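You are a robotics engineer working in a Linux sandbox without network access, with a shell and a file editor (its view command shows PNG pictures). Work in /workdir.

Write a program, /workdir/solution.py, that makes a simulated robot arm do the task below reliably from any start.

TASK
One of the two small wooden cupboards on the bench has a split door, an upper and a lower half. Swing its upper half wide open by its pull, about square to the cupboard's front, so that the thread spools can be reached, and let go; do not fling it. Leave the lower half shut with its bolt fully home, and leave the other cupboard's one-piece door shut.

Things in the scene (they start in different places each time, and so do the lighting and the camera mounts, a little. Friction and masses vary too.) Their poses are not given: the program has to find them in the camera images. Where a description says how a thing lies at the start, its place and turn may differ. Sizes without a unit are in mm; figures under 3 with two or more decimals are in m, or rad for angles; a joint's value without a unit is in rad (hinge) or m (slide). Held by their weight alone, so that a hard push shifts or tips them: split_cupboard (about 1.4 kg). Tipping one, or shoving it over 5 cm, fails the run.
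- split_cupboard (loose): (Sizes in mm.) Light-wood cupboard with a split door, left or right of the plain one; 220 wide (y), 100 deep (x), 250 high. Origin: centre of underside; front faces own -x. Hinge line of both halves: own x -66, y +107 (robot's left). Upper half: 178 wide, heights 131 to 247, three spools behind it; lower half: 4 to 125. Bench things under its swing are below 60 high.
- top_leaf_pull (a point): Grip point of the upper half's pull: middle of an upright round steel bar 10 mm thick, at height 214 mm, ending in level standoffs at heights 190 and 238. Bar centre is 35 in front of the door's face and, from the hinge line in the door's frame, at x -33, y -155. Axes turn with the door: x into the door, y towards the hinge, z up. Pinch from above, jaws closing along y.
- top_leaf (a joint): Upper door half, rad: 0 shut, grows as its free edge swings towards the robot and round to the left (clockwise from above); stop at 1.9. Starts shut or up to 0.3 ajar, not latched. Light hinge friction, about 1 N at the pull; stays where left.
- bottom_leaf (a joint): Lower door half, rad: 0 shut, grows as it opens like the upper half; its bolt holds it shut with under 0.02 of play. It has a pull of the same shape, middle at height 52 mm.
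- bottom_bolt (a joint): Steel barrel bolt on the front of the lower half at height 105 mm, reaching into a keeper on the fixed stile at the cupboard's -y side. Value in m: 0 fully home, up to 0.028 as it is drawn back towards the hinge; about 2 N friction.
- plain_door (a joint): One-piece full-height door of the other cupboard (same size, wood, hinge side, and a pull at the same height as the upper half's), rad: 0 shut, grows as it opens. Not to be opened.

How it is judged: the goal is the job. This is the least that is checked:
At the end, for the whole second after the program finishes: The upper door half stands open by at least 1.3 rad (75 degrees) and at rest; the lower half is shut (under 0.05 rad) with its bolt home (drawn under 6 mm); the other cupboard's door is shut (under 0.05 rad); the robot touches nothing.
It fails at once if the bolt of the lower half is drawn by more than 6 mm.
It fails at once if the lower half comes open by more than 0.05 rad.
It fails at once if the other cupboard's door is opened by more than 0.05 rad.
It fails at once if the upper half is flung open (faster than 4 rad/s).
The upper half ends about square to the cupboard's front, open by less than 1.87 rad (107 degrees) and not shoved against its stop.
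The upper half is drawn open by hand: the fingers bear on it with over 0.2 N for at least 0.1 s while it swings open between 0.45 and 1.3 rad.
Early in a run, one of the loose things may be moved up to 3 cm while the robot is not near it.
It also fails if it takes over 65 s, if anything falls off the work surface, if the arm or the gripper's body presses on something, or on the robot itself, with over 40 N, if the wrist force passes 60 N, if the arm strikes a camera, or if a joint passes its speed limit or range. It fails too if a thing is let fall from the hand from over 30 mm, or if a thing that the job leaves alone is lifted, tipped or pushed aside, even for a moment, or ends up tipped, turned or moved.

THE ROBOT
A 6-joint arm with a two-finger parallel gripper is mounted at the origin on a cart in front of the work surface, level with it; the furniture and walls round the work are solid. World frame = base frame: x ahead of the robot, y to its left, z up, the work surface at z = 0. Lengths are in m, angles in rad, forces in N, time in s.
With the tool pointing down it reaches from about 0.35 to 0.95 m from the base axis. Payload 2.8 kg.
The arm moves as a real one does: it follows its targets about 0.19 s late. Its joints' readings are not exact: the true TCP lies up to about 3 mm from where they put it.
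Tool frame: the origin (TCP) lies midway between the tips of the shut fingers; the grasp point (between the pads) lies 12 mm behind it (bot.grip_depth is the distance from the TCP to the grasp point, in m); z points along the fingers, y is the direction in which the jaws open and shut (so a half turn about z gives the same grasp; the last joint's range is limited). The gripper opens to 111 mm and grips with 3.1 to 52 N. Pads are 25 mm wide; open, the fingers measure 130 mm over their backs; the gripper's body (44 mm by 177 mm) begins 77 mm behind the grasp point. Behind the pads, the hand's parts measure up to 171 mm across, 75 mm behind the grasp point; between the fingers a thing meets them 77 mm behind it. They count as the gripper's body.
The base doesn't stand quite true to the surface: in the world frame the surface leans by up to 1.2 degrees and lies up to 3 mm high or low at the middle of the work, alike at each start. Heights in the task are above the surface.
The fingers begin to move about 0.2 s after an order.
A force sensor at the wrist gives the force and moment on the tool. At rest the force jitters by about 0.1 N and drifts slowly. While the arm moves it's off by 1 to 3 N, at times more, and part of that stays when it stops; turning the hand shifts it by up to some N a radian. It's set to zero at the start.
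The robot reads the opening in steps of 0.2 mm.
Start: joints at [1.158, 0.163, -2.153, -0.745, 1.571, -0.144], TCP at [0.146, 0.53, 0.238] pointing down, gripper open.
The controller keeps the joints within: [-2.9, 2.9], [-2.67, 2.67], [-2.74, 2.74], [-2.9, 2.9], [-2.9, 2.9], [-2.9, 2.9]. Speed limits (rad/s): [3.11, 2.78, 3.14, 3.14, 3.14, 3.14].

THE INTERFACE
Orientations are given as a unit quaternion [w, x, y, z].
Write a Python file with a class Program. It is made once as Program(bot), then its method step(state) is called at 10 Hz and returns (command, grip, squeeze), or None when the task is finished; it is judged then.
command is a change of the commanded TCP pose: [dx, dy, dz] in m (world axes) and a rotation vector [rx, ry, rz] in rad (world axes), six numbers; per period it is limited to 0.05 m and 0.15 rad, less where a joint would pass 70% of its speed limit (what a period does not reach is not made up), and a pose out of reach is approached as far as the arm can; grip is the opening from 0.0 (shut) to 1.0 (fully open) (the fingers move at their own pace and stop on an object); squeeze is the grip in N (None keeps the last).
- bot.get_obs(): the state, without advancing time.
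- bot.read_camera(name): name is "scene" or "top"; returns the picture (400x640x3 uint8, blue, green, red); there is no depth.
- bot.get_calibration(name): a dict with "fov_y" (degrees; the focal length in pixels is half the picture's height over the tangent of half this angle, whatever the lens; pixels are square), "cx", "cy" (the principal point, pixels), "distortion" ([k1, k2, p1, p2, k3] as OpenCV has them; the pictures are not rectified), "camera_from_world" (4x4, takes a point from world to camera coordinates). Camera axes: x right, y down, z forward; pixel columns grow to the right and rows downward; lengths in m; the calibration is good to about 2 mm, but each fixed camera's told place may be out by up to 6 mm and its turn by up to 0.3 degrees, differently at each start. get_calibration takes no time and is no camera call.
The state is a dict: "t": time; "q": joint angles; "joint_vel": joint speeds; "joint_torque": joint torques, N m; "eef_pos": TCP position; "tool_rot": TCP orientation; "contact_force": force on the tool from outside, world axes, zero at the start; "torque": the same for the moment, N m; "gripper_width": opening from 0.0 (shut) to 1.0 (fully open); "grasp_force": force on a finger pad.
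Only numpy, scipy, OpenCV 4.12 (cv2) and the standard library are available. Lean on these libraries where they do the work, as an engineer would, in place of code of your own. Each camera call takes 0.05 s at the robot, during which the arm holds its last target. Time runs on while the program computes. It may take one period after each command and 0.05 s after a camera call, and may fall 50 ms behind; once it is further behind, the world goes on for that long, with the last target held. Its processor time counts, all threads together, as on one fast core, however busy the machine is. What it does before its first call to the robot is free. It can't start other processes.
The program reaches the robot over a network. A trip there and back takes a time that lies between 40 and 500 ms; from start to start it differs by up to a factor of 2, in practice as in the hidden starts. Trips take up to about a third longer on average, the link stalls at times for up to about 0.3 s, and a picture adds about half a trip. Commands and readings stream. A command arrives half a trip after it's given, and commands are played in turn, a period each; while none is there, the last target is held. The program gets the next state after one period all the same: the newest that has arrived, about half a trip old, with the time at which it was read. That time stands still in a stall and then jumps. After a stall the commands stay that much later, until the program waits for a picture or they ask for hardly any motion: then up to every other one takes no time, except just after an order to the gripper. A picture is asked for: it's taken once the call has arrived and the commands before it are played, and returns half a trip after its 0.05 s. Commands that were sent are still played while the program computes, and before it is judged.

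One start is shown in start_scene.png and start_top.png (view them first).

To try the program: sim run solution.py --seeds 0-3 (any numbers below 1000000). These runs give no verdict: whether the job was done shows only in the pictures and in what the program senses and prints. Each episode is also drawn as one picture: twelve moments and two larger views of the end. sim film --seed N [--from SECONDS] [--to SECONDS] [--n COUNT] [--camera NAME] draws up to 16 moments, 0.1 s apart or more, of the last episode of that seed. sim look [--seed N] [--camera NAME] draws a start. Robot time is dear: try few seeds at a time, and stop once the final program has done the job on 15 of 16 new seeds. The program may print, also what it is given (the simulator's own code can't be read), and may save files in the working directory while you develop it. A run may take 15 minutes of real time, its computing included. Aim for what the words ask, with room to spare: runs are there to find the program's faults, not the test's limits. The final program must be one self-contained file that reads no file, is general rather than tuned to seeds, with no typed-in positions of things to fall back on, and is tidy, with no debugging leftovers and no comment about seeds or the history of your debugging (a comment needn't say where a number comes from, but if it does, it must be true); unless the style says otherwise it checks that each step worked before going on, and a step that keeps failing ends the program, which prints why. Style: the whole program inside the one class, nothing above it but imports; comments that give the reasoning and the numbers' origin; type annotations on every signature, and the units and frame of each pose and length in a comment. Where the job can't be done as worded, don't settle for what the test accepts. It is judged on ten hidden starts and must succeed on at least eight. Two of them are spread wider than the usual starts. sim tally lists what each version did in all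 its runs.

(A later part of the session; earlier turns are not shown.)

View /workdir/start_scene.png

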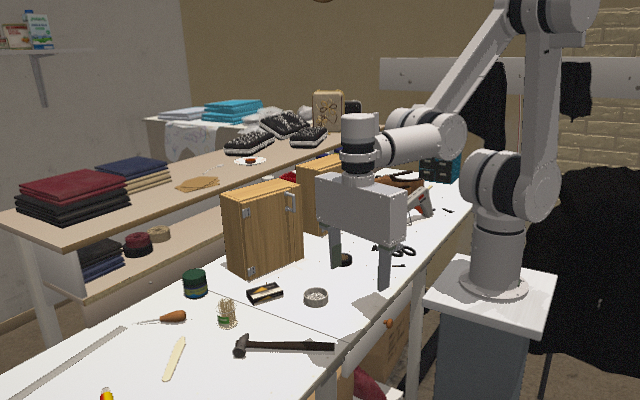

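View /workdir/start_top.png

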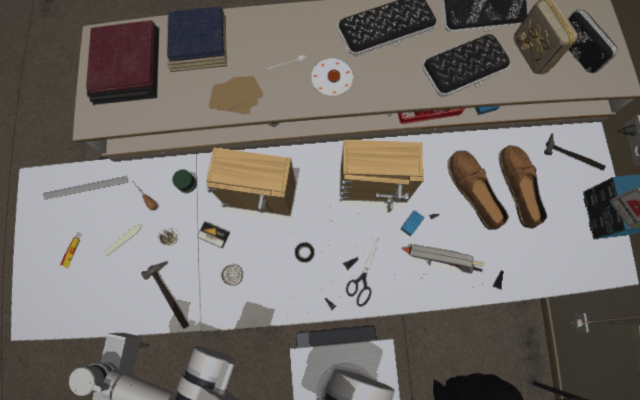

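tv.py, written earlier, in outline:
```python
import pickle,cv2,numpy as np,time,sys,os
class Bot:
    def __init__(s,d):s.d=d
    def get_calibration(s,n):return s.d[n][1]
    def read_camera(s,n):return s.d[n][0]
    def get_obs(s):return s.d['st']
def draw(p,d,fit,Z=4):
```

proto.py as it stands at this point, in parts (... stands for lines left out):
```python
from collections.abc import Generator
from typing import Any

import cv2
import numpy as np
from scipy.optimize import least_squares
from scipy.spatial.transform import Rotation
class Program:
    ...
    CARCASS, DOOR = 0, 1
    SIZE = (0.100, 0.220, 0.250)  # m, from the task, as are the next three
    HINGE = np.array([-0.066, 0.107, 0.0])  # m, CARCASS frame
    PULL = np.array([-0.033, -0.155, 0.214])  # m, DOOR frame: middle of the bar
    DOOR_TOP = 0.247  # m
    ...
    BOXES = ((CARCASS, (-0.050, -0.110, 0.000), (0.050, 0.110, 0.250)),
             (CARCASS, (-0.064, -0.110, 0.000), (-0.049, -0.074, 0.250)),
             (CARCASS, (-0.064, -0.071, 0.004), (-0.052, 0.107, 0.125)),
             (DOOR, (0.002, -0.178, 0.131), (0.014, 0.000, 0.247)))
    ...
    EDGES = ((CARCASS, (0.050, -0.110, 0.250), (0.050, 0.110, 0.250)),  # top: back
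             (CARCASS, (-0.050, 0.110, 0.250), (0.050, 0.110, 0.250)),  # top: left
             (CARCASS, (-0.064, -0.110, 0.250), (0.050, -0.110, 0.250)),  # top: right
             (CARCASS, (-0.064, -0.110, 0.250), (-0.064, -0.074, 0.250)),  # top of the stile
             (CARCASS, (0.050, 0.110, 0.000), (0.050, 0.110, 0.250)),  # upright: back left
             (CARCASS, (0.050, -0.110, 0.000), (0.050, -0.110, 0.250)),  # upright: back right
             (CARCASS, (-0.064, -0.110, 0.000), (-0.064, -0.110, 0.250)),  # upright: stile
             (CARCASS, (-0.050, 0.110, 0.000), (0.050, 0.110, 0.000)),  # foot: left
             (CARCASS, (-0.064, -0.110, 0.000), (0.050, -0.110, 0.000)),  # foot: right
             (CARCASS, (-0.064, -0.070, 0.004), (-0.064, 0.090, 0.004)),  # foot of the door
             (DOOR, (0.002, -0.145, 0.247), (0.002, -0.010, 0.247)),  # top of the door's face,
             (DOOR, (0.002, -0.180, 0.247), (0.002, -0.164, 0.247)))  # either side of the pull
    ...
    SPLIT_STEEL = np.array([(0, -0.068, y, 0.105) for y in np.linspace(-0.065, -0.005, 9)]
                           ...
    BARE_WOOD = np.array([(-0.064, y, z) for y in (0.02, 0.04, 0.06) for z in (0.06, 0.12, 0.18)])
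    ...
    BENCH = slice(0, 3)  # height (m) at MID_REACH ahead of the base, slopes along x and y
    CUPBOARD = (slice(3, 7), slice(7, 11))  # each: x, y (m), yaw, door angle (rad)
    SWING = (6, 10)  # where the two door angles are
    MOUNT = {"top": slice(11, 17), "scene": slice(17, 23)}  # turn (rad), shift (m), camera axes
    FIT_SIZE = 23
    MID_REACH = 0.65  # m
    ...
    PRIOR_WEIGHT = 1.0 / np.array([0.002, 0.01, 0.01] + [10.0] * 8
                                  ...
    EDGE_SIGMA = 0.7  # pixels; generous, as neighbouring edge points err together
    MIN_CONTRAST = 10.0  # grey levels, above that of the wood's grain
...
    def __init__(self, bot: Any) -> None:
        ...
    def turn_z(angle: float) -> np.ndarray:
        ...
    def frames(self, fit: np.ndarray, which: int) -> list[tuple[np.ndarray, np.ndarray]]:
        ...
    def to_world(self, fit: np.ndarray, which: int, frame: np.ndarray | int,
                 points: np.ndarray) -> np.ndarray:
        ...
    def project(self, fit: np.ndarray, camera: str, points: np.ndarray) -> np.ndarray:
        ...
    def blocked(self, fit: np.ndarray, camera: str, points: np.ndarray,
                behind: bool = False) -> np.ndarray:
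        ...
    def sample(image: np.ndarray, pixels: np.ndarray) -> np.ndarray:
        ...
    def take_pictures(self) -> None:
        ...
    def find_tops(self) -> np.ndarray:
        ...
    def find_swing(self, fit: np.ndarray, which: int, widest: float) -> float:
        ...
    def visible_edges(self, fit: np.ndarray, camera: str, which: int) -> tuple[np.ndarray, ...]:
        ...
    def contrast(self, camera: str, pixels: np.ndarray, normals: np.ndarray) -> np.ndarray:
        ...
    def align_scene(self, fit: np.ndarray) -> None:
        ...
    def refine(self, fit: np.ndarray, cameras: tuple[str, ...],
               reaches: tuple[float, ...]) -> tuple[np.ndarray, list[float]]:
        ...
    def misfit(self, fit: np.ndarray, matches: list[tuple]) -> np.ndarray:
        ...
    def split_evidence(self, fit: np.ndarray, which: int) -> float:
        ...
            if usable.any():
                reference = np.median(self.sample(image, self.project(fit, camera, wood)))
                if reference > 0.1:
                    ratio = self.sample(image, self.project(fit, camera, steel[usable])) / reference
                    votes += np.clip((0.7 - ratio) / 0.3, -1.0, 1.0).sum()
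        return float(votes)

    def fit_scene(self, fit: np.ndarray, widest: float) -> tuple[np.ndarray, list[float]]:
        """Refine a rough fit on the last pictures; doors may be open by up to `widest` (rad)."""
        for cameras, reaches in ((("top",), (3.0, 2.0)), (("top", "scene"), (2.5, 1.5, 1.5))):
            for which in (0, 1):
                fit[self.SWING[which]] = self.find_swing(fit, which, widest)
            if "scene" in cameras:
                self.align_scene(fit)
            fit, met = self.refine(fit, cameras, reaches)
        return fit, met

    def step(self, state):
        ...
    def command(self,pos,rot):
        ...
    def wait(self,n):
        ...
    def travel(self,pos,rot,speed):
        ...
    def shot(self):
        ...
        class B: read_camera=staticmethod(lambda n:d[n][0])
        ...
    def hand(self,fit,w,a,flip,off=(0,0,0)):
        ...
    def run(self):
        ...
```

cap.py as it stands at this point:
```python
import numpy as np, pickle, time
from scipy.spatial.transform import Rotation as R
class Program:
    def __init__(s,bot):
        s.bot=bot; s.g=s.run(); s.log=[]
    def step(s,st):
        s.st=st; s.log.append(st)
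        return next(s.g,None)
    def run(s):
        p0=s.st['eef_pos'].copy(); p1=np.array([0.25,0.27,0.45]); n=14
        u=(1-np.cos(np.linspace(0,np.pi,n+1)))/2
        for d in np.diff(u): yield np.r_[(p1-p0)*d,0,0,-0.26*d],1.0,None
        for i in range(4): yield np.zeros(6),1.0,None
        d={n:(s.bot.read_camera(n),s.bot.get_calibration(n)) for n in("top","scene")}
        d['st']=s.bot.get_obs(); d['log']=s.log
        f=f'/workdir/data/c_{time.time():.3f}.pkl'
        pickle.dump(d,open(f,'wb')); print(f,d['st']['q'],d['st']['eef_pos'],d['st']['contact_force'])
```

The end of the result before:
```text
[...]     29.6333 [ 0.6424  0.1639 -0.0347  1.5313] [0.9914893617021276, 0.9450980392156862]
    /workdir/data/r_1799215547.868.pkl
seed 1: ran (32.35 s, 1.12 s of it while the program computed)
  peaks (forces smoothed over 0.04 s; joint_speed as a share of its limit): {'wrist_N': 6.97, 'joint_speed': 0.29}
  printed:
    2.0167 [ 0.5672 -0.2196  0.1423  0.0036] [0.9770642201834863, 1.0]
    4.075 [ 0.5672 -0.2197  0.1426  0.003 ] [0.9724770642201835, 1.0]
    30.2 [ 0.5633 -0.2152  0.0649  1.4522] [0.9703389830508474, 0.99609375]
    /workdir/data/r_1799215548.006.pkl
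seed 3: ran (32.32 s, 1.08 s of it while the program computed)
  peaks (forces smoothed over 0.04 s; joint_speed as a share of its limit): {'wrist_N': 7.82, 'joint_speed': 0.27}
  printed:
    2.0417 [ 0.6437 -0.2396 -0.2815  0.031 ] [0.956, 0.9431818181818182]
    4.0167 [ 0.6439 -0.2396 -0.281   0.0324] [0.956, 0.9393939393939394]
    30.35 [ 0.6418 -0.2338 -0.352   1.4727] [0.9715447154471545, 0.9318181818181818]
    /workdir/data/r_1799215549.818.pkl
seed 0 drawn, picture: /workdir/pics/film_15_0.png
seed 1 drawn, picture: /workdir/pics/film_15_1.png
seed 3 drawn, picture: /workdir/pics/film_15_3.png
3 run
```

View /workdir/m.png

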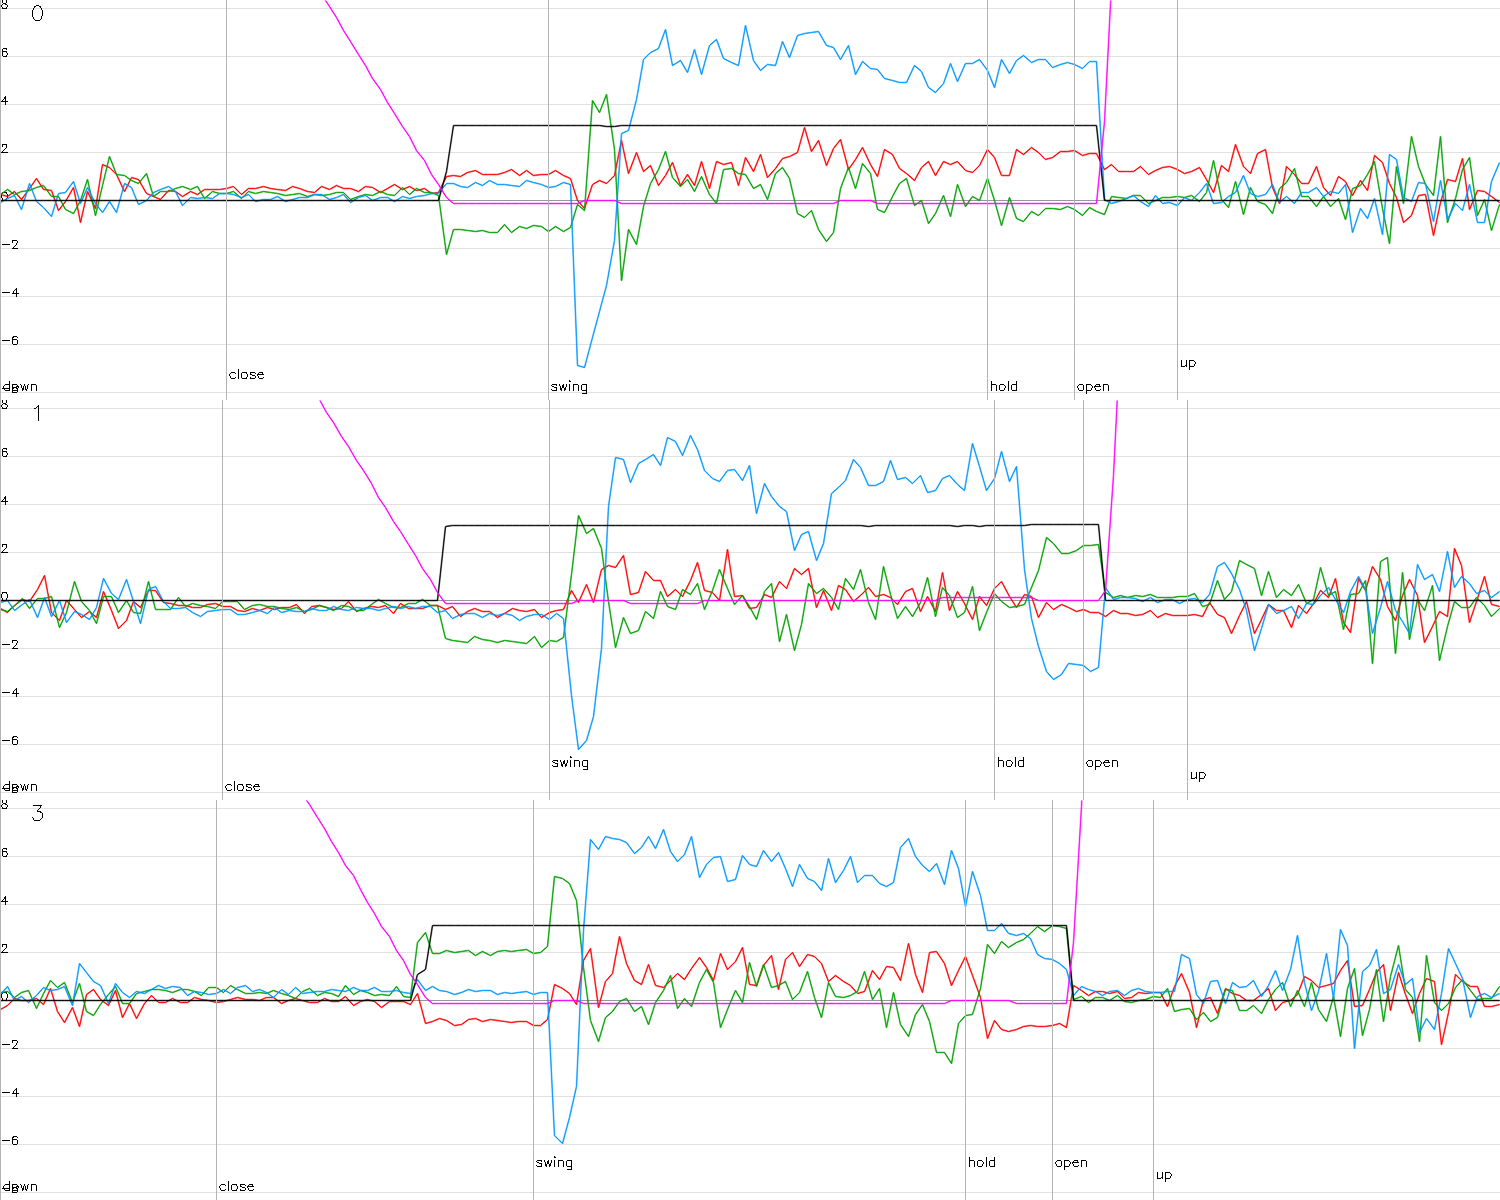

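```bash
cd /workdir; python3 - <<'E'
import pickle,numpy as np
from scipy.spatial.transform import Rotation as R
np.set_printoptions(precision=2,suppress=True,linewidth=200)
for s in (0,3):
  L=pickle.load(open(f'data/r{s}.pkl','rb'))['log'];i0=next(i for i,l in enumerate(L) if l[0]=='swing')
  for l in L[i0-1:i0+16]+L[i0+16:i0+86:3]:
    st=l[3];r=R.from_quat(st['tool_rot'],scalar_first=True)
    print(l[0],round(st['t'],2),l[2]*1e3,st['eef_pos']*1e3,r.as_matrix()[:2,2]*1e3,r.inv().apply(st['contact_force']),r.inv().apply(st['torque']),st['joint_vel'])
E
```

View /workdir/pics/film_15_1.png

```text
close 16.54 [501.72 130.77 198.64] [501.91 131.02 199.24] [ 11.11 -10.76] [ 1.07 -1.09  0.63] [0.27 0.12 0.02] [ 0.  0. -0.  0. -0.  0.]
swing 16.64 [501.72 130.77 198.64] [501.91 131.01 199.22] [ 11.07 -10.73] [ 1.05 -1.32  0.51] [0.27 0.14 0.  ] [ 0.  0. -0. -0. -0. -0.]
swing 16.74 [498.7  132.45 198.59] [501.93 131.01 199.25] [ 11.15 -10.74] [ 1.22 -1.12  0.58] [0.27 0.13 0.02] [-0. -0.  0.  0. -0.  0.]
swing 16.83 [495.71 134.2  198.54] [501.9  131.   199.23] [ 11.09 -10.79] [ 1.02 -1.3   0.72] [0.28 0.14 0.02] [ 0.  0.  0.  0. -0. -0.]
swing 16.94 [492.77 136.02 198.5 ] [501.94 131.02 199.26] [ 11.15 -10.72] [ 0.89 -1.16  0.63] [0.29 0.14 0.03] [ 0.   -0.    0.    0.   -0.    0.01]
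swing 17.04 [489.86 137.9  198.45] [501.3  130.95 198.76] [ 11.17 -10.75] [-0.01 -0.2  -6.88] [ 0.21 -0.12  0.  ] [-0.    0.   -0.04 -0.03 -0.    0.17]
swing 17.14 [486.99 139.84 198.4 ] [499.   130.74 196.85] [  7.51 -11.25] [-0.36 -0.43 -6.98] [-0.04 -0.16 -0.03] [ 0.01 -0.   -0.06 -0.01 -0.    0.22]
swing 17.24 [484.17 141.84 198.35] [495.9  131.17 195.21] [  4.15 -13.67] [ 0.66  4.14 -5.72] [-0.68  0.02 -0.01] [ 0.03 -0.03 -0.06 -0.01 -0.01  0.25]
swing 17.34 [481.39 143.91 198.3 ] [493.06 132.78 195.12] [  4.01 -13.82] [ 0.79  3.64 -4.63] [-0.61  0.04 -0.03] [ 0.04 -0.05 -0.06 -0.01  0.    0.26]
swing 17.44 [478.66 146.03 198.26] [490.15 134.73 195.24] [  4.15 -13.79] [ 0.7   4.39 -3.58] [-0.69  0.01  0.  ] [ 0.05 -0.05 -0.06 -0.01 -0.    0.27]
swing 17.53 [475.98 148.22 198.21] [487.27 137.16 195.69] [  4.82 -13.62] [ 1.04  2.09 -1.68] [-0.5   0.07 -0.  ] [ 0.07 -0.07 -0.06 -0.01  0.    0.27]
swing 17.64 [473.34 150.46 198.16] [483.83 140.76 196.82] [  6.75 -13.11] [ 2.48 -3.36  2.78] [0.49 0.3  0.05] [ 0.07 -0.06 -0.06 -0.01  0.    0.27]
swing 17.74 [470.75 152.76 198.11] [480.95 143.72 197.65] [  8.43 -12.87] [ 1.11 -1.24  2.91] [0.33 0.23 0.03] [ 0.06 -0.05 -0.06 -0.   -0.02  0.27]
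swing 17.84 [468.22 155.12 198.06] [477.68 146.16 197.56] [  7.59 -12.92] [ 1.97 -1.83  4.21] [0.31 0.27 0.02] [ 0.06 -0.05 -0.05  0.    0.    0.27]
swing 17.94 [465.73 157.53 198.01] [474.97 148.41 197.63] [  7.94 -12.97] [ 1.18 -0.28  5.84] [0.02 0.2  0.03] [ 0.05 -0.04 -0.05 -0.01  0.    0.27]
swing 18.04 [463.3  159.99 197.96] [472.51 150.75 197.86] [  8.71 -12.79] [1.45 0.67 6.13] [-0.03  0.2   0.03] [ 0.05 -0.04 -0.04 -0.02  0.    0.27]
swing 18.14 [460.93 162.51 197.91] [470.2  153.14 198.18] [  9.7  -12.65] [0.62 1.26 6.32] [-0.06  0.18  0.03] [ 0.06 -0.04 -0.04 -0.01 -0.    0.28]
swing 18.24 [458.61 165.08 197.86] [467.81 155.77 198.39] [ 10.2  -11.66] [1.02 2.04 7.09] [-0.07  0.19  0.01] [ 0.06 -0.03 -0.04 -0.01  0.01  0.28]
swing 18.54 [451.99 173.08 197.72] [460.67 163.31 198.43] [ 10.65 -11.39] [1.04 0.86 5.33] [-0.07  0.17  0.01] [ 0.06 -0.03 -0.03 -0.01  0.    0.28]
swing 18.84 [445.91 181.49 197.57] [453.96 171.23 198.34] [ 10.7  -11.21] [0.48 0.22 6.44] [-0.08  0.18  0.01] [ 0.07 -0.02 -0.03 -0.   -0.    0.28]
swing 19.14 [440.4  190.29 197.43] [447.74 179.59 198.25] [ 10.7  -11.05] [1.58 1.31 5.74] [-0.06  0.19  0.01] [ 0.06 -0.01 -0.02 -0.    0.    0.28]
swing 19.43 [435.47 199.42 197.29] [442.21 188.1  198.09] [ 10.54 -10.89] [1.2  0.49 5.81] [-0.05  0.19  0.01] [ 0.07 -0.01 -0.01 -0.   -0.    0.29]
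swing 19.74 [431.15 208.87 197.15] [436.94 197.4  197.93] [ 10.4  -10.79] [1.3  1.12 5.59] [-0.04  0.2   0.02] [ 0.07 -0.01 -0.   -0.    0.    0.29]
swing 20.04 [427.46 218.57 197.01] [432.39 206.78 197.86] [ 10.43 -10.6 ] [ 1.97 -0.57  6.87] [0.25 0.26 0.02] [ 0.07  0.   -0.   -0.    0.    0.29]
swing 20.33 [424.41 228.49 196.88] [427.89 215.93 197.86] [ 10.67 -10.41] [ 2.49 -1.25  7.02] [0.24 0.29 0.03] [ 0.07 -0.    0.    0.   -0.    0.29]
swing 20.64 [422.02 238.6  196.76] [424.01 225.72 198.29] [ 12.24 -10.63] [2.52 0.46 5.87] [-0.07  0.19  0.01] [0.08 0.03 0.04 0.   0.   0.29]
swing 20.94 [420.3  248.84 196.63] [423.12 236.4  197.96] [ 12.8 -10.2] [2.17 1.52 5.77] [-0.06  0.19 -0.01] [ 0.07  0.02  0.03 -0.    0.    0.29]
swing 21.24 [419.25 259.16 196.52] [421.2  246.42 197.58] [ 11.6  -11.33] [ 2.12 -0.53  5.04] [-0.02  0.19  0.  ] [0.07 0.03 0.04 0.02 0.   0.29]
swing 21.54 [418.87 269.54 196.41] [419.79 256.67 197.27] [ 10.51 -11.65] [1.11 0.92 4.91] [0.   0.19 0.  ] [0.06 0.03 0.04 0.01 0.   0.29]
swing 21.84 [419.18 279.92 196.3 ] [419.14 267.   197.04] [ 10.   -11.76] [ 1.59 -0.98  4.69] [ 0.01  0.19 -0.  ] [0.06 0.04 0.05 0.01 0.   0.28]
swing 22.14 [420.17 290.25 196.21] [419.24 277.4  196.93] [  9.85 -11.72] [ 1.5  -0.67  5.69] [ 0.05  0.18 -0.  ] [0.06 0.04 0.06 0.01 0.   0.28]
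swing 22.44 [421.83 300.5  196.12] [420.06 287.74 196.85] [  9.78 -11.73] [1.13 0.16 5.68] [0.05 0.2  0.01] [ 0.06  0.05  0.06  0.02 -0.    0.28]
hold 22.74 [422.54 303.89 196.09] [421.48 298.   196.7 ] [  9.52 -11.74] [ 1.78 -0.02  4.69] [ 0.08  0.2  -0.01] [0.05 0.05 0.07 0.02 0.   0.27]
hold 23.04 [422.54 303.89 196.09] [422.5  303.95 196.41] [  9.09 -11.99] [ 2.1  -0.75  5.79] [0.18 0.22 0.01] [ 0.01  0.    0.01  0.01 -0.    0.04]
hold 23.34 [422.54 303.89 196.09] [422.73 304.15 196.66] [  9.5  -11.74] [ 1.98 -0.63  5.85] [ 0.13  0.21 -0.  ] [-0. -0. -0. -0.  0.  0.]
hold 23.64 [422.54 303.89 196.09] [422.76 304.15 196.69] [  9.55 -11.72] [ 2.   -0.4   5.65] [0.11 0.21 0.  ] [-0.  0. -0. -0.  0.  0.]
open 23.94 [422.54 303.89 196.09] [422.77 304.16 196.66] [  9.53 -11.71] [ 1.83 -0.66  5.46] [0.1  0.19 0.02] [-0.  0. -0.  0.  0.  0.]
open 24.24 [422.54 303.89 196.09] [422.9  304.71 197.07] [ 10.34 -11.19] [ 1.26 -0.62  0.02] [-0.02  0.03  0.01] [ 0.01 -0.    0.01 -0.    0.    0.  ]
open 24.54 [422.54 303.89 196.09] [422.93 305.05 197.28] [ 10.79 -10.96] [1.19 0.05 0.05] [-0.01  0.02  0.02] [ 0. -0.  0. -0.  0. -0.]
open 24.84 [422.54 303.89 196.09] [422.95 305.05 197.27] [ 10.78 -10.93] [ 1.06 -0.15 -0.28] [-0.01  0.04  0.01] [-0.  0. -0.  0.  0. -0.]
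open 25.14 [422.54 303.89 196.09] [422.96 305.04 197.29] [ 10.82 -10.94] [ 1.39  0.1  -0.09] [-0.03  0.03 -0.01] [ 0.  0.  0.  0.  0. -0.]
close 16.85 [ 527.77 -252.67  204.9 ] [ 527.76 -252.59  205.55] [ 16.34 -17.16] [-0.91  2.12  0.35] [-0.35 -0.21  0.  ] [ 0.  0.  0. -0. -0.  0.]
swing 16.95 [ 527.77 -252.67  204.9 ] [ 527.77 -252.58  205.52] [ 16.3  -17.14] [-1.08  1.96  0.25] [-0.35 -0.21 -0.01] [-0.  0. -0. -0.  0. -0.]
swing 17.05 [ 524.22 -250.56  204.81] [ 527.78 -252.57  205.53] [ 16.3  -17.13] [-1.07  1.98  0.3 ] [-0.34 -0.21  0.  ] [ 0. -0.  0.  0. -0.  0.]
swing 17.15 [ 520.73 -248.36  204.72] [ 527.8  -252.56  205.56] [ 16.37 -17.13] [-0.83  2.21  0.32] [-0.34 -0.22  0.02] [ 0. -0. -0.  0.  0. -0.]
swing 17.25 [ 517.29 -246.07  204.63] [ 527.25 -252.36  205.1 ] [ 17.   -17.88] [ 0.65  5.13 -5.66] [-0.83 -0.01 -0.02] [-0.    0.   -0.06 -0.04 -0.    0.18]
swing 17.35 [ 513.92 -243.69  204.54] [ 524.31 -250.38  202.16] [ 12.76 -15.04] [ 0.5   5.04 -5.96] [-0.87 -0.05 -0.02] [-0.   -0.02 -0.1  -0.03  0.    0.22]
swing 17.45 [ 510.61 -241.22  204.45] [ 520.86 -248.11  200.94] [ 10.87 -13.8 ] [ 0.27  4.86 -4.9 ] [-0.88 -0.08 -0.01] [ 0.   -0.07 -0.11 -0.04  0.    0.25]
swing 17.55 [ 507.36 -238.67  204.36] [ 517.39 -245.78  200.93] [ 10.67 -13.57] [-0.18  4.16 -3.59] [-0.68 -0.   -0.01] [ 0.   -0.08 -0.12 -0.03 -0.    0.27]
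swing 17.65 [ 504.18 -236.03  204.27] [ 513.37 -243.1   200.93] [  9.8  -12.76] [1.65 1.34 2.92] [-0.18  0.16  0.01] [ 0.   -0.1  -0.13 -0.02 -0.    0.27]
swing 17.75 [ 501.08 -233.31  204.18] [ 509.29 -240.33  201.23] [  9.38 -12.24] [ 2.16 -0.85  6.69] [ 0.22  0.22 -0.01] [-0.   -0.1  -0.12 -0.04 -0.    0.27]
swing 17.85 [ 498.04 -230.51  204.09] [ 506.37 -238.43  202.72] [ 12.22 -14.16] [-0.32 -1.74  6.27] [ 0.21  0.22 -0.01] [ 0.   -0.09 -0.11 -0.05  0.    0.27]
swing 17.95 [ 495.08 -227.64  204.  ] [ 503.39 -236.49  203.78] [ 14.23 -15.48] [ 0.77 -0.74  6.79] [0.2  0.22 0.01] [ 0.   -0.08 -0.11 -0.04 -0.    0.27]
swing 18.05 [ 492.19 -224.68  203.91] [ 500.23 -234.42  204.21] [ 15.21 -16.07] [ 1.12 -0.48  6.74] [0.2  0.21 0.02] [-0.   -0.08 -0.11 -0.04  0.    0.28]
swing 18.15 [ 489.38 -221.66  203.82] [ 496.99 -232.33  204.36] [ 15.64 -16.41] [ 2.65 -0.08  6.67] [0.21 0.23 0.  ] [ 0.   -0.07 -0.11 -0.04  0.    0.27]
swing 18.25 [ 486.66 -218.56  203.73] [ 493.9  -229.88  204.38] [ 15.77 -16.63] [1.52 0.08 6.58] [-0.14  0.14  0.  ] [ 0.03 -0.07 -0.11 -0.04 -0.    0.27]
swing 18.35 [ 484.01 -215.39  203.64] [ 491.46 -226.26  204.43] [ 16.16 -16.74] [ 0.8  -0.5   6.12] [-0.05  0.14 -0.  ] [ 0.04 -0.07 -0.11 -0.03  0.    0.28]
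swing 18.45 [ 481.45 -212.15  203.55] [ 489.04 -222.39  204.4 ] [ 16.29 -16.74] [ 0.63 -0.25  6.36] [-0.02  0.15  0.01] [ 0.04 -0.07 -0.1  -0.03  0.    0.28]
swing 18.55 [ 478.97 -208.85  203.46] [ 486.62 -218.73  204.36] [ 16.45 -16.74] [ 1.47 -1.01  6.81] [-0.01  0.16 -0.  ] [ 0.03 -0.08 -0.1  -0.03  0.    0.28]
swing 18.85 [ 472.06 -198.57  203.2 ] [ 479.19 -208.52  204.12] [ 16.59 -16.64] [0.8  1.02 6.18] [-0.05  0.16 -0.  ] [ 0.04 -0.07 -0.1  -0.03  0.    0.29]
swing 19.15 [ 465.98 -187.78  202.94] [ 472.35 -198.18  203.87] [ 16.71 -16.46] [ 1.33 -0.26  6.82] [-0.06  0.17 -0.  ] [ 0.04 -0.07 -0.09 -0.03 -0.    0.3 ]
swing 19.45 [ 460.76 -176.55  202.69] [ 466.34 -187.31  203.66] [ 16.94 -16.21] [0.81 0.73 5.94] [-0.04  0.17  0.01] [ 0.04 -0.06 -0.09 -0.02 -0.    0.31]
swing 19.75 [ 456.43 -164.95  202.44] [ 461.17 -176.06  203.46] [ 17.14 -16.01] [1.62 0.4  5.02] [-0.06  0.17  0.01] [ 0.05 -0.06 -0.07 -0.02 -0.    0.31]
swing 20.05 [ 453.03 -153.04  202.21] [ 456.93 -164.37  203.28] [ 17.38 -15.68] [0.62 0.57 5.56] [-0.04  0.18  0.01] [ 0.06 -0.05 -0.07 -0.02 -0.    0.32]
swing 20.35 [ 450.56 -140.9   201.98] [ 453.56 -152.4   203.08] [ 17.59 -15.3 ] [0.43 0.59 6.15] [-0.04  0.17  0.  ] [ 0.06 -0.05 -0.06 -0.01  0.    0.32]
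swing 20.65 [ 449.05 -128.61  201.77] [ 451.14 -140.13  202.86] [ 17.71 -14.85] [1.39 0.31 5.66] [-0.02  0.2   0.02] [ 0.07 -0.04 -0.05 -0.01 -0.    0.33]
swing 20.95 [ 448.5  -116.24  201.58] [ 449.66 -127.75  202.68] [ 17.84 -14.34] [ 1.54 -0.72  4.58] [-0.01  0.19  0.  ] [ 0.08 -0.03 -0.04 -0.01  0.    0.34]
swing 21.25 [ 448.92 -103.86  201.4 ] [ 449.12 -115.29  202.48] [ 17.93 -13.78] [0.78 0.1  5.38] [-0.02  0.19  0.01] [ 0.08 -0.02 -0.03 -0.   -0.    0.34]
swing 21.55 [450.31 -91.55 201.23] [ 449.57 -102.76  202.32] [ 17.99 -13.24] [0.37 1.18 5.19] [-0.01  0.21  0.02] [ 0.08 -0.01 -0.02 -0.    0.    0.34]
swing 21.85 [452.66 -79.39 201.08] [450.98 -90.36 202.2 ] [ 18.09 -12.67] [ 1.38 -1.15  4.71] [0.   0.21 0.  ] [ 0.09 -0.   -0.   -0.   -0.    0.35]
swing 22.15 [455.94 -67.44 200.95] [453.07 -78.17 202.12] [ 17.96 -12.9 ] [ 2.35 -1.5   6.72] [0.27 0.27 0.01] [0.09 0.   0.   0.   0.   0.35]
swing 22.45 [460.15 -55.8  200.84] [455.01 -65.88 202.12] [ 18.09 -13.14] [ 1.98 -0.88  5.34] [0.28 0.26 0.  ] [ 0.09 -0.   -0.    0.    0.    0.35]
swing 22.75 [465.26 -44.51 200.75] [457.1  -53.51 202.26] [ 18.78 -12.74] [ 0.6  -2.63  6.23] [ 0.24  0.25 -0.01] [ 0.09  0.02  0.03  0.   -0.01  0.35]
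hold 23.05 [467.15 -40.84 200.73] [462.54 -42.5  202.55] [ 20.05 -13.25] [ 1.   -0.59  5.36] [ 0.06  0.2  -0.02] [0.08 0.03 0.04 0.   0.   0.31]
hold 23.35 [467.15 -40.84 200.73] [467.19 -40.   202.4 ] [ 19.86 -15.79] [-0.84  1.93  2.92] [-0.52 -0.22 -0.04] [ 0.    0.02  0.02  0.   -0.01  0.02]
hold 23.65 [467.15 -40.84 200.73] [467.47 -40.37 201.7 ] [ 16.67 -16.42] [-1.22  2.4   2.7 ] [-0.48 -0.23 -0.02] [-0.  0.  0.  0. -0. -0.]
hold 23.95 [467.15 -40.84 200.73] [467.4  -40.47 201.47] [ 15.56 -16.51] [-1.12  3.07  1.9 ] [-0.52 -0.23 -0.02] [0. 0. 0. 0. 0. 0.]
open 24.25 [467.15 -40.84 200.73] [467.43 -40.49 201.47] [ 15.44 -16.46] [-0.99  3.05  1.54] [-0.56 -0.24 -0.02] [-0. -0.  0.  0.  0. -0.]
open 24.55 [467.15 -40.84 200.73] [467.88 -40.93 201.93] [ 16.14 -18.12] [0.4  0.14 0.56] [-0.01  0.01 -0.  ] [-0. -0. -0. -0.  0.  0.]
open 24.85 [467.15 -40.84 200.73] [467.87 -40.93 201.92] [ 16.12 -18.09] [0.36 0.11 0.19] [-0.02  0.   -0.01] [ 0.    0.    0.   -0.01  0.    0.  ]
open 25.15 [467.15 -40.84 200.73] [467.84 -40.91 201.89] [ 16.04 -18.06] [ 0.08 -0.04  0.2 ] [-0.01 -0.    0.03] [-0.    0.   -0.01 -0.   -0.    0.  ]
open 25.45 [467.15 -40.84 200.73] [467.86 -40.89 201.89] [ 16.06 -18.06] [0.27 0.02 0.36] [-0.02 -0.01  0.01] [ 0.  0.  0. -0. -0.  0.]
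```

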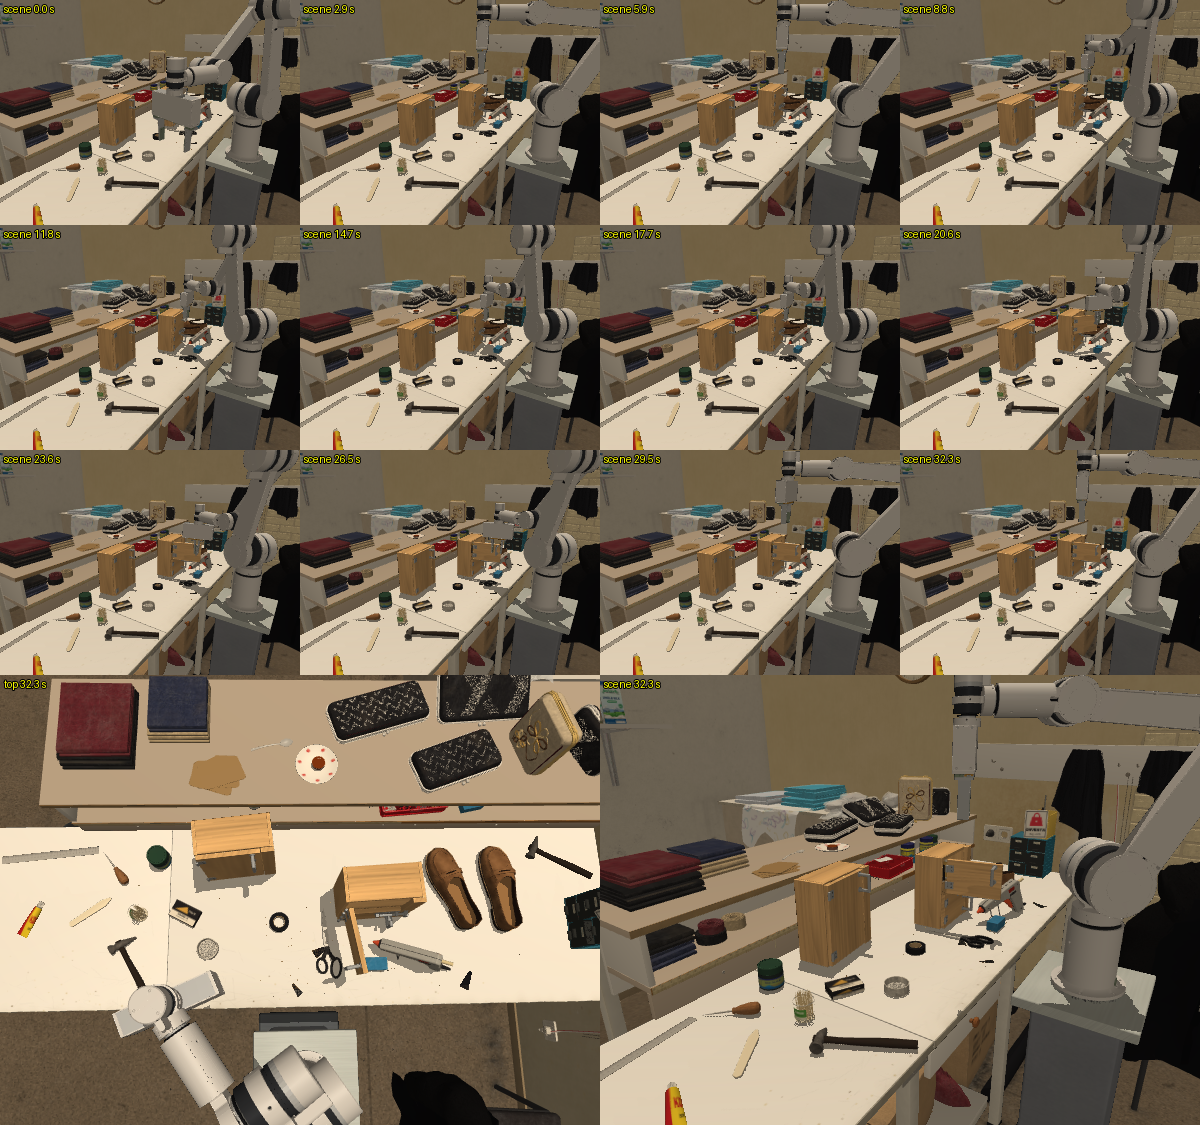

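```bash
cd /workdir; python3 - <<'E'
v=open('vis.txt').read()
v=v[:v.index('    def fit_scene')]+'''    def survey(self) -> float:
        """Find both cupboards afresh and which is split; gives its upper half's angle (rad)."""
        self.take_pictures()
        fit = self.find_tops()
        widest = [0.5, 0.5]  # rad; a door starts at most 0.3 ajar
        if self.fit is not None:
            # Known already: it is the one nearest its last place, and may by now stand open.
            last = self.fit[self.CUPBOARD[self.split]][:2]
            split = int(np.argmin([np.linalg.norm(fit[part][:2] - last) for part in self.CUPBOARD]))
            widest[split] = 1.95
        for cameras, reaches in ((("top",), (3.0, 2.0)), (("top", "scene"), (2.5, 1.5, 1.5))):
            for which in (0, 1):
                fit[self.SWING[which]] = self.find_swing(fit, which, widest[which])
            if "scene" in cameras:
                self.align_scene(fit)
            fit, met = self.refine(fit, cameras, reaches)
        if min(met) < self.MIN_MET:
            raise RuntimeError(f"only {min(met):.0%} of a cupboard's edges match the pictures")
        if self.fit is None:
            votes = [self.split_evidence(fit, which) for which in (0, 1)]
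            if abs(votes[0] - votes[1]) < self.MIN_LEAD:
                raise RuntimeError("cannot tell the split door from the plain one")
            split = int(np.argmax(votes))
        self.fit, self.split = fit, split
        return float(fit[self.SWING[split]])

    def drift(self) -> float:
        """How far (m) the split cupboard has moved since the survey, from new pictures.

        Trying all shifts and turns of the known edges still works with the arm hiding some.
        """
        self.take_pictures()
        # x and y (m) in steps of about a pixel, then yaw (rad).
        moves = np.mgrid[-12:13, -12:13, -3:4].reshape(3, -1).T * (0.003, 0.003, 0.03)
        score = np.zeros(len(moves))
        for camera in self.cameras:
            frames, points, pixels, normals = self.visible_edges(self.fit, camera, self.split)
            if not len(points):
                continue
            rates = []  # pixels per unit of x, y and yaw
            for nudge in np.eye(3) * 1e-3:
                nudged = self.fit.copy()
                nudged[self.CUPBOARD[self.split]][:3] += nudge
                world = self.to_world(nudged, self.split, frames, points)
                rates.append((self.project(nudged, camera, world) - pixels) / 1e-3)
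            moved = pixels + np.tensordot(moves, rates, 1)
            score += np.sqrt(self.contrast(camera, moved, normals)).sum(1)
        best = moves[score.argmax()]
        return float(np.hypot(np.hypot(*best[:2]), best[2] * self.SIZE[1] / 2))
'''
const='''    MIN_MET = 0.7  # share of edge points on an edge; good fits reach about 0.9 or more
    MIN_LEAD = 10.0  # votes by which the split door must lead; clear views give about 40

    # ---- The hand. A hand pose is the TCP's world x, y, z (m), the slopes along x and y of the
    # plane that the fingers point squarely at, and the heading (rad) of the tool's x axis.
    # The heading is not wrapped, so the last joint always turns the way that was planned.
    # From LOOKOUT the arm hides the bench's middle from neither camera.
    LOOKOUT = np.array([0.25, 0.27, 0.45, 0.0, 0.0, 0.0])
    PERIOD = 0.1  # s
    FULL_GAP = 0.111  # m, the gripper's full opening
    CLEAR_GAP = 0.050  # m: 20 mm either side of the bar, well over the cameras' error
    BAR = 0.010  # m, thickness of the pull
    SQUEEZE = 3.1  # N, the least there is: ample for 1 N of hinge friction, yet it can slip
    HOVER = 0.09  # m above the grip: the fingertips clear the cupboards by 40 mm
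    LEAD_IN = 0.04  # rad of door angle, 6 mm at the pull
    OPEN_ANGLE = 1.59  # rad: square, plus a little for the bar creeping in the pads
    OPEN_ENOUGH = (1.43, 1.75)  # rad, well inside the 1.3 to 1.87 that is asked for
    SWING_TIME = 8.0  # s for the full swing: under 0.35 rad/s at the fastest
    # About 3 N at the pull rocks the cupboard (14 N x 50 mm / 214 mm), so the hand gives way.
    # With a grip some N/mm stiff and up to a second's delay, much more than this would ring.
    GIVE = 0.00035  # m/s per N
    FORCE_LIMIT = 12.0  # N: over the pads' friction (about 7 N) plus the sensor's error
    LOOKS = 6  # surveys before giving up
    LAST_START = 36.0  # s: a try takes about 25 s, and 65 s are allowed

'''
init='''        self.fit = None  # the last good survey
        self.split = 0  # which of its cupboards has the split door
        self.state = {}
        self.pose = np.zeros(6)  # hand pose last commanded
        self.gap = self.FULL_GAP  # m, opening last commanded
        self.force_zero = np.zeros(3)  # N, world: the sensor's reading with the hand free
        self.script = self.run()

    def step(self, state: dict) -> tuple | None:
        """Advance the script by one period."""
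        self.state = state
        return next(self.script, None)
'''
mot='''
    # -------------------------------------------------------------------- motion

    def orientation(self, pose: np.ndarray) -> Rotation:
        """The tool's world orientation at a hand pose."""
        lean = Rotation.from_rotvec([pose[4], -pose[3], 0.0])
        return lean * Rotation.from_euler("xz", [np.pi, pose[5]])

    def measured_pose(self) -> np.ndarray:
        """The hand pose that the robot reports, with the heading nearest the commanded one."""
        axes = Rotation.from_quat(self.state["tool_rot"], scalar_first=True).as_matrix()
        turn = np.arctan2(axes[1, 0], axes[0, 0]) - self.pose[5]
        heading = self.pose[5] + (turn + np.pi) % (2 * np.pi) - np.pi
        return np.r_[self.state["eef_pos"], axes[:2, 2], heading]

    def force(self) -> np.ndarray:
        """Force on the hand (N, world) since the sensor was last zeroed."""
        return np.asarray(self.state["contact_force"]) - self.force_zero

    def opening(self) -> float:
        """The measured gap between the pads (m)."""
        return self.state["gripper_width"] * self.FULL_GAP

    def command(self, pose: np.ndarray) -> tuple:
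        """The order that takes the commanded hand pose to `pose` in one period."""
        turn = (self.orientation(pose) * self.orientation(self.pose).inv()).as_rotvec()
        change = np.r_[pose[:3] - self.pose[:3], turn]
        self.pose = pose.copy()
        return change, self.gap / self.FULL_GAP, self.SQUEEZE

    def hold_until(self, done: Callable[[], bool], timeout: float) -> Generator[tuple, None, bool]:
        """Keep still until `done`, for at most `timeout` (s); tells whether it came true."""
        for _ in range(round(timeout / self.PERIOD)):
            if done():
                return True
            yield self.command(self.pose)
        return done()

    def ease(self, duration: float) -> np.ndarray:
        """Progress from 0 to 1 at each period of `duration` (s), starting and ending gently."""
        return (1 - np.cos(np.linspace(0, np.pi, int(duration / self.PERIOD) + 2)[1:])) / 2

    def travel(self, goal: np.ndarray, speed: float, guarded: bool = False) -> Iterator[tuple]:
        """Command the way to hand pose `goal` at a mean `speed` (m/s), bending round the base."""
        start, end = (np.r_[np.hypot(p[0], p[1]), np.arctan2(p[1], p[0]), p[2:]]
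                      for p in (self.pose, goal))
        # The last joint's turn, at a mean 0.8 rad/s, may take longer than the way itself.
        twist = abs(end[5] - start[5] - end[1] + start[1])
        duration = 0.3 + max(np.linalg.norm(goal[:3] - self.pose[:3]) / speed, twist / 0.8)
        for progress in self.ease(duration):
            if guarded and np.linalg.norm(self.force()) > self.FORCE_LIMIT:
                raise RuntimeError("the hand met something on its way to the pull")
            radius, bearing, *rest = start + progress * (end - start)
            yield self.command(np.r_[radius * np.cos(bearing), radius * np.sin(bearing), rest])

    def move(self, goal: np.ndarray, speed: float) -> Iterator[tuple]:
        """Travel to hand pose `goal` at `speed` (m/s) and see that the arm rests there."""
        def arrived() -> bool:
            error = self.measured_pose() - goal
            return bool(np.linalg.norm(error[:3]) < 0.003 and abs(error[5]) < 0.02
                        and np.abs(self.state["joint_vel"]).max() < 0.015)

        for _ in range(2):
            yield from self.travel(goal, speed)
            if (yield from self.hold_until(arrived, 2.0)):
                return
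            self.pose = self.measured_pose()  # the controller cut some steps short
        raise RuntimeError(f"the arm did not reach {np.round(goal[:3], 3)}")

    def pull_pose(self, angle: float) -> np.ndarray:
        """The hand pose that grips the middle of the pull with the door at `angle` (rad)."""
        fit = self.fit.copy()
        fit[self.SWING[self.split]] = angle
        tips = self.PULL - (0.0, 0.0, self.bot.grip_depth)
        yaw = fit[self.CUPBOARD[self.split]][2]
        return np.r_[self.to_world(fit, self.split, self.DOOR, tips), fit[self.BENCH][1:], yaw - angle]

    def grip_offset(self, angle: float) -> np.ndarray:
        """What to add to `pull_pose` to keep the joints in range from door `angle` (rad) on."""
        path = np.array([self.pull_pose(a) for a in np.linspace(angle, self.OPEN_ANGLE, 20)])
        radius = np.hypot(path[:, 0], path[:, 1])
        # The arm's plane passes 79 mm beside the base axis, and its wrist lies 219 mm nearer the
        # base than the TCP and level with the shoulder when the TCP is 66 mm up (all fitted to
        # the robot's readings). The elbow's range keeps wrist and shoulder 166 mm apart; so near
        # the base the bar is gripped higher, by up to 20 mm, aiming for 180 mm.
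        ahead = np.sqrt(radius ** 2 - 0.079 ** 2) - 0.219
        lowest = 0.066 + np.sqrt(np.maximum(0.180 ** 2 - ahead ** 2, 0.0))
        lift = np.clip((lowest - path[:, 2]).max(), 0.0, 0.02)
        # The last joint's angle is the first joint's less the heading. Of the grips half a turn
        # apart, take the one that keeps it furthest from its limits.
        last_joint = np.arctan2(path[:, 1], path[:, 0]) - np.arcsin(0.079 / radius) - path[:, 5]
        flip = min((0.0, np.pi), key=lambda turn: np.abs(last_joint - turn).max())
        return np.array([0.0, 0.0, lift, 0.0, 0.0, flip])

    def zero_force(self) -> Iterator[tuple]:
        """Take the sensor's mean reading at rest as its zero."""
        readings = []
        for _ in range(3):
            yield self.command(self.pose)
            readings.append(self.state["contact_force"])
        self.force_zero = np.mean(readings, 0)

    def pinch(self) -> Iterator[tuple]:
        """Close on the bar, centring on it by touch so as not to shove the cupboard."""
        yield from self.zero_force()
        jaw_axis = self.orientation(self.pose).apply([0.0, 1.0, 0.0])
        # Each pad closes in at 4 mm/s from 10 mm off, about the most the cameras can be out.
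        for self.gap in np.r_[np.arange(self.BAR + 0.02, self.BAR - 0.004, -0.0008), np.zeros(15)]:
            yield self.command(self.pose)
            push, slack = self.force() @ jaw_axis, self.opening() - self.BAR
            if abs(push) > 0.8 and slack > 0.001:
                # One pad touched first: the bar lies half the slack away, the way it pushes.
                self.gap = self.opening()
                shift = np.sign(push) * slack / 2 * jaw_axis
                yield from self.travel(self.pose + np.r_[shift, np.zeros(3)], 0.01)
                break
            if slack <= 0.001:
                break
        self.gap = 0.0
        if not (yield from self.hold_until(self.holding, 2.0)):
            raise RuntimeError(f"the fingers missed the pull (gap {self.opening():.3f} m)")

    def holding(self) -> bool:
        """Whether the pads press on something as thick as the bar."""
        return abs(self.opening() - self.BAR) < 0.003 and self.state["grasp_force"] > self.SQUEEZE / 2

    def swing(self, start: float) -> Iterator[tuple]:
        """Carry the pull round the hinge from door angle `start` (rad) to OPEN_ANGLE."""
        offset = self.pose - self.pull_pose(start)
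        sweep = self.OPEN_ANGLE - start
        progress = self.ease(self.SWING_TIME * np.sqrt(abs(sweep) / self.OPEN_ANGLE))
        for angle in start + sweep * progress:
            force = self.force()
            if np.linalg.norm(force) > self.FORCE_LIMIT:
                raise RuntimeError("the door resists")
            if self.opening() < self.BAR / 2:
                raise RuntimeError("the pull slipped out of the fingers")
            # Give way up, down and along the door, the ways in which the hinge cannot.
            forward = self.orientation(self.pose).apply([1.0, 0.0, 0.0])
            offset[:3] += self.GIVE * self.PERIOD * (force - forward * (force @ forward))
            yield self.command(self.pull_pose(angle) + offset)
        yield from self.hold_until(lambda: np.abs(self.state["joint_vel"]).max() < 0.015, 1.5)

    def open_door(self, angle: float) -> Iterator[tuple]:
        """One try at the door, which stands at `angle` (rad); ends with the hand on the pull."""
        offset = self.grip_offset(angle)
        # A joint sticks when it reverses, and the hand then sags by some mm. So come down a
        # little nearer the door and back up to the bar, which reverses them before the grip.
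        beside = self.pull_pose(angle - self.LEAD_IN) + offset
        self.gap = self.CLEAR_GAP
        yield from self.move(beside + (0.0, 0.0, self.HOVER, 0.0, 0.0, 0.0), 0.25)
        drift = self.drift()
        if drift > 0.005:
            raise RuntimeError(f"the cupboard has moved by {drift:.3f} m")
        yield from self.zero_force()
        yield from self.travel(beside, 0.05, guarded=True)
        yield from self.move(self.pull_pose(angle) + offset, 0.015)
        yield from self.pinch()
        yield from self.swing(angle)

    def withdraw(self) -> Iterator[tuple]:
        """If the hand is down by the door, let go and rise straight up, clear of it."""
        if self.fit is None:
            return
        rise = self.pull_pose(0.0)[2] + self.HOVER - self.pose[2]
        if rise > 0.01:
            self.gap = self.CLEAR_GAP
            if not (yield from self.hold_until(lambda: self.opening() > self.gap - 0.005, 3.0)):
                raise RuntimeError("the fingers did not open")
            yield from self.travel(self.pose + (0.0, 0.0, rise + 0.02, 0.0, 0.0, 0.0), 0.1)

    def run(self) -> Iterator[tuple]:
        """Look, pull and look again, until the door is seen open or the tries are spent."""
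        self.pose = self.measured_pose()
        try:
            for look in range(1, self.LOOKS + 1):
                yield from self.move(self.LOOKOUT, 0.25)
                try:
                    angle = self.survey()
                    if self.OPEN_ENOUGH[0] < angle < self.OPEN_ENOUGH[1]:
                        print(f"Done: the upper half stands open by {angle:.2f} rad.")
                        return
                    problem = f"the upper half stands at {angle:.2f} rad"
                    if look < self.LOOKS and self.state["t"] < self.LAST_START:
                        yield from self.open_door(angle)
                        yield from self.withdraw()
                        continue
                except RuntimeError as fault:
                    problem = str(fault)
                    print(f"At {self.state['t']:.1f} s: {problem}.")
                    yield from self.withdraw()
                    if self.state["t"] < self.LAST_START:
                        continue
                break
            print(f"Gave up, out of tries or time: {problem}.")
        except RuntimeError as fault:
            print(f"Gave up: {fault}.")
'''
h=open('head.txt').read().replace('\n#CONST\n',const).replace('#INIT\n',init).replace('import Generator','import Callable, Generator, Iterator')
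open('solution.py','w').write(h+v+mot)
E
cat > mkdbg.py <<'E'
import sys
s=open('solution.py').read().replace('class Program:','class Base:')
s+='''

class Program(Base):
    def __init__(s,bot):
        s.log=[];s.shots=[];s.phase='look';np.set_printoptions(precision=4,suppress=True,linewidth=200)
        super().__init__(bot)
    def step(s,st):
        s.log.append((s.phase,s.gap,s.pose.copy(),st));r=super().step(st)
        if r is None:
            import pickle,time
            f=f'/workdir/data/r_{time.time():.4f}.pkl';pickle.dump(dict(log=s.log,shots=s.shots),open(f,'wb'))
            q=np.array([l[3]['q'] for l in s.log]);print('qmax',np.abs(q).max(0).round(2),f)
        return r
    def take_pictures(s):
        b=s.bot;d={n:(b.read_camera(n),b.get_calibration(n)) for n in("top","scene")};d['st']=s.state;s.shots.append(d)
        class B: read_camera=staticmethod(lambda n:d[n][0])
        s.bot=B;super().take_pictures();s.bot=b
    def refine(s,*a):
        r=super().refine(*a);s.met=r[1];return r
    def survey(s):
        a=super().survey();print(round(s.state['t'],1),s.fit[s.CUPBOARD[s.split]],s.fit[s.CUPBOARD[1-s.split]],np.round(s.met,2),[round(s.split_evidence(s.fit,w)) for w in(s.split,1-s.split)]);return a
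    def drift(s):
        d=super().drift();print(round(s.state['t'],1),'drift',d);return d
    def pinch(s):
        s.phase='pinch';p=s.pose.copy();yield from super().pinch();print('centred',(s.pose-p)[:2]*1e3)
    def swing(s,a):
        s.phase='swing';o=s.pose-s.pull_pose(a);i=len(s.log);yield from super().swing(a)
        F=np.array([l[3]['contact_force'] for l in s.log[i:]])-s.force_zero
        print('gave',(s.pose-s.pull_pose(s.OPEN_ANGLE)-o)[:3]*1e3,'Fz',F[:,2].min().round(1),F[:,2].max().round(1),F[:,2].std().round(1),'lift',o[2].round(3))
    def withdraw(s):
        s.phase='open';yield from super().withdraw()
'''
open('dbg.py','w').write(s)
E
python3 mkdbg.py
cat > td.py <<'E'
from tv import *
for s in sys.argv[1:]:
    S=pickle.load(open(f'data/r{s}.pkl','rb'))['shots'];b=Bot(S[0]);p=Program(b);print(p.survey());f=p.fit.copy()
    b.d=S[-2]
    for m in([0,0,0],[.004,0,0],[0,.008,0],[.02,-.02,.05],[0,0,.08],[-.03,0,0]):
        p.fit=f.copy();p.fit[p.CUPBOARD[p.split]][:3]+=m;t=time.process_time();print(m,round(p.drift(),4),round(time.process_time()-t,2),end='; ')
    p.fit=f;b.d=S[-1];print('\n',p.survey())
E
OPENBLAS_NUM_THREADS=1 python3 td.py 0 1 3
```

```text
0.2806485154482408
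[0, 0, 0] 0.0 0.07; [0.004, 0, 0] 0.003 0.08; [0, 0.008, 0] 0.009 0.07; [0.02, -0.02, 0.05] 0.0304 0.08; [0, 0, 0.08] 0.0099 0.07; [-0.03, 0, 0] 0.03 0.07; 
 1.529491712220015
0.003558407480834345
[0, 0, 0] 0.0 0.07; [0.004, 0, 0] 0.003 0.06; [0, 0.008, 0] 0.009 0.07; [0.02, -0.02, 0.05] 0.0304 0.07; [0, 0, 0.08] 0.0099 0.06; [-0.03, 0, 0] 0.03 0.07; 
 1.4523151636777614
0.031020487610320373
[0, 0, 0] 0.0 0.08; [0.004, 0, 0] 0.003 0.08; [0, 0.008, 0] 0.009 0.08; [0.02, -0.02, 0.05] 0.0304 0.08; [0, 0, 0.08] 0.0066 0.08; [-0.03, 0, 0] 0.03 0.1; 
 1.474241564996276
```

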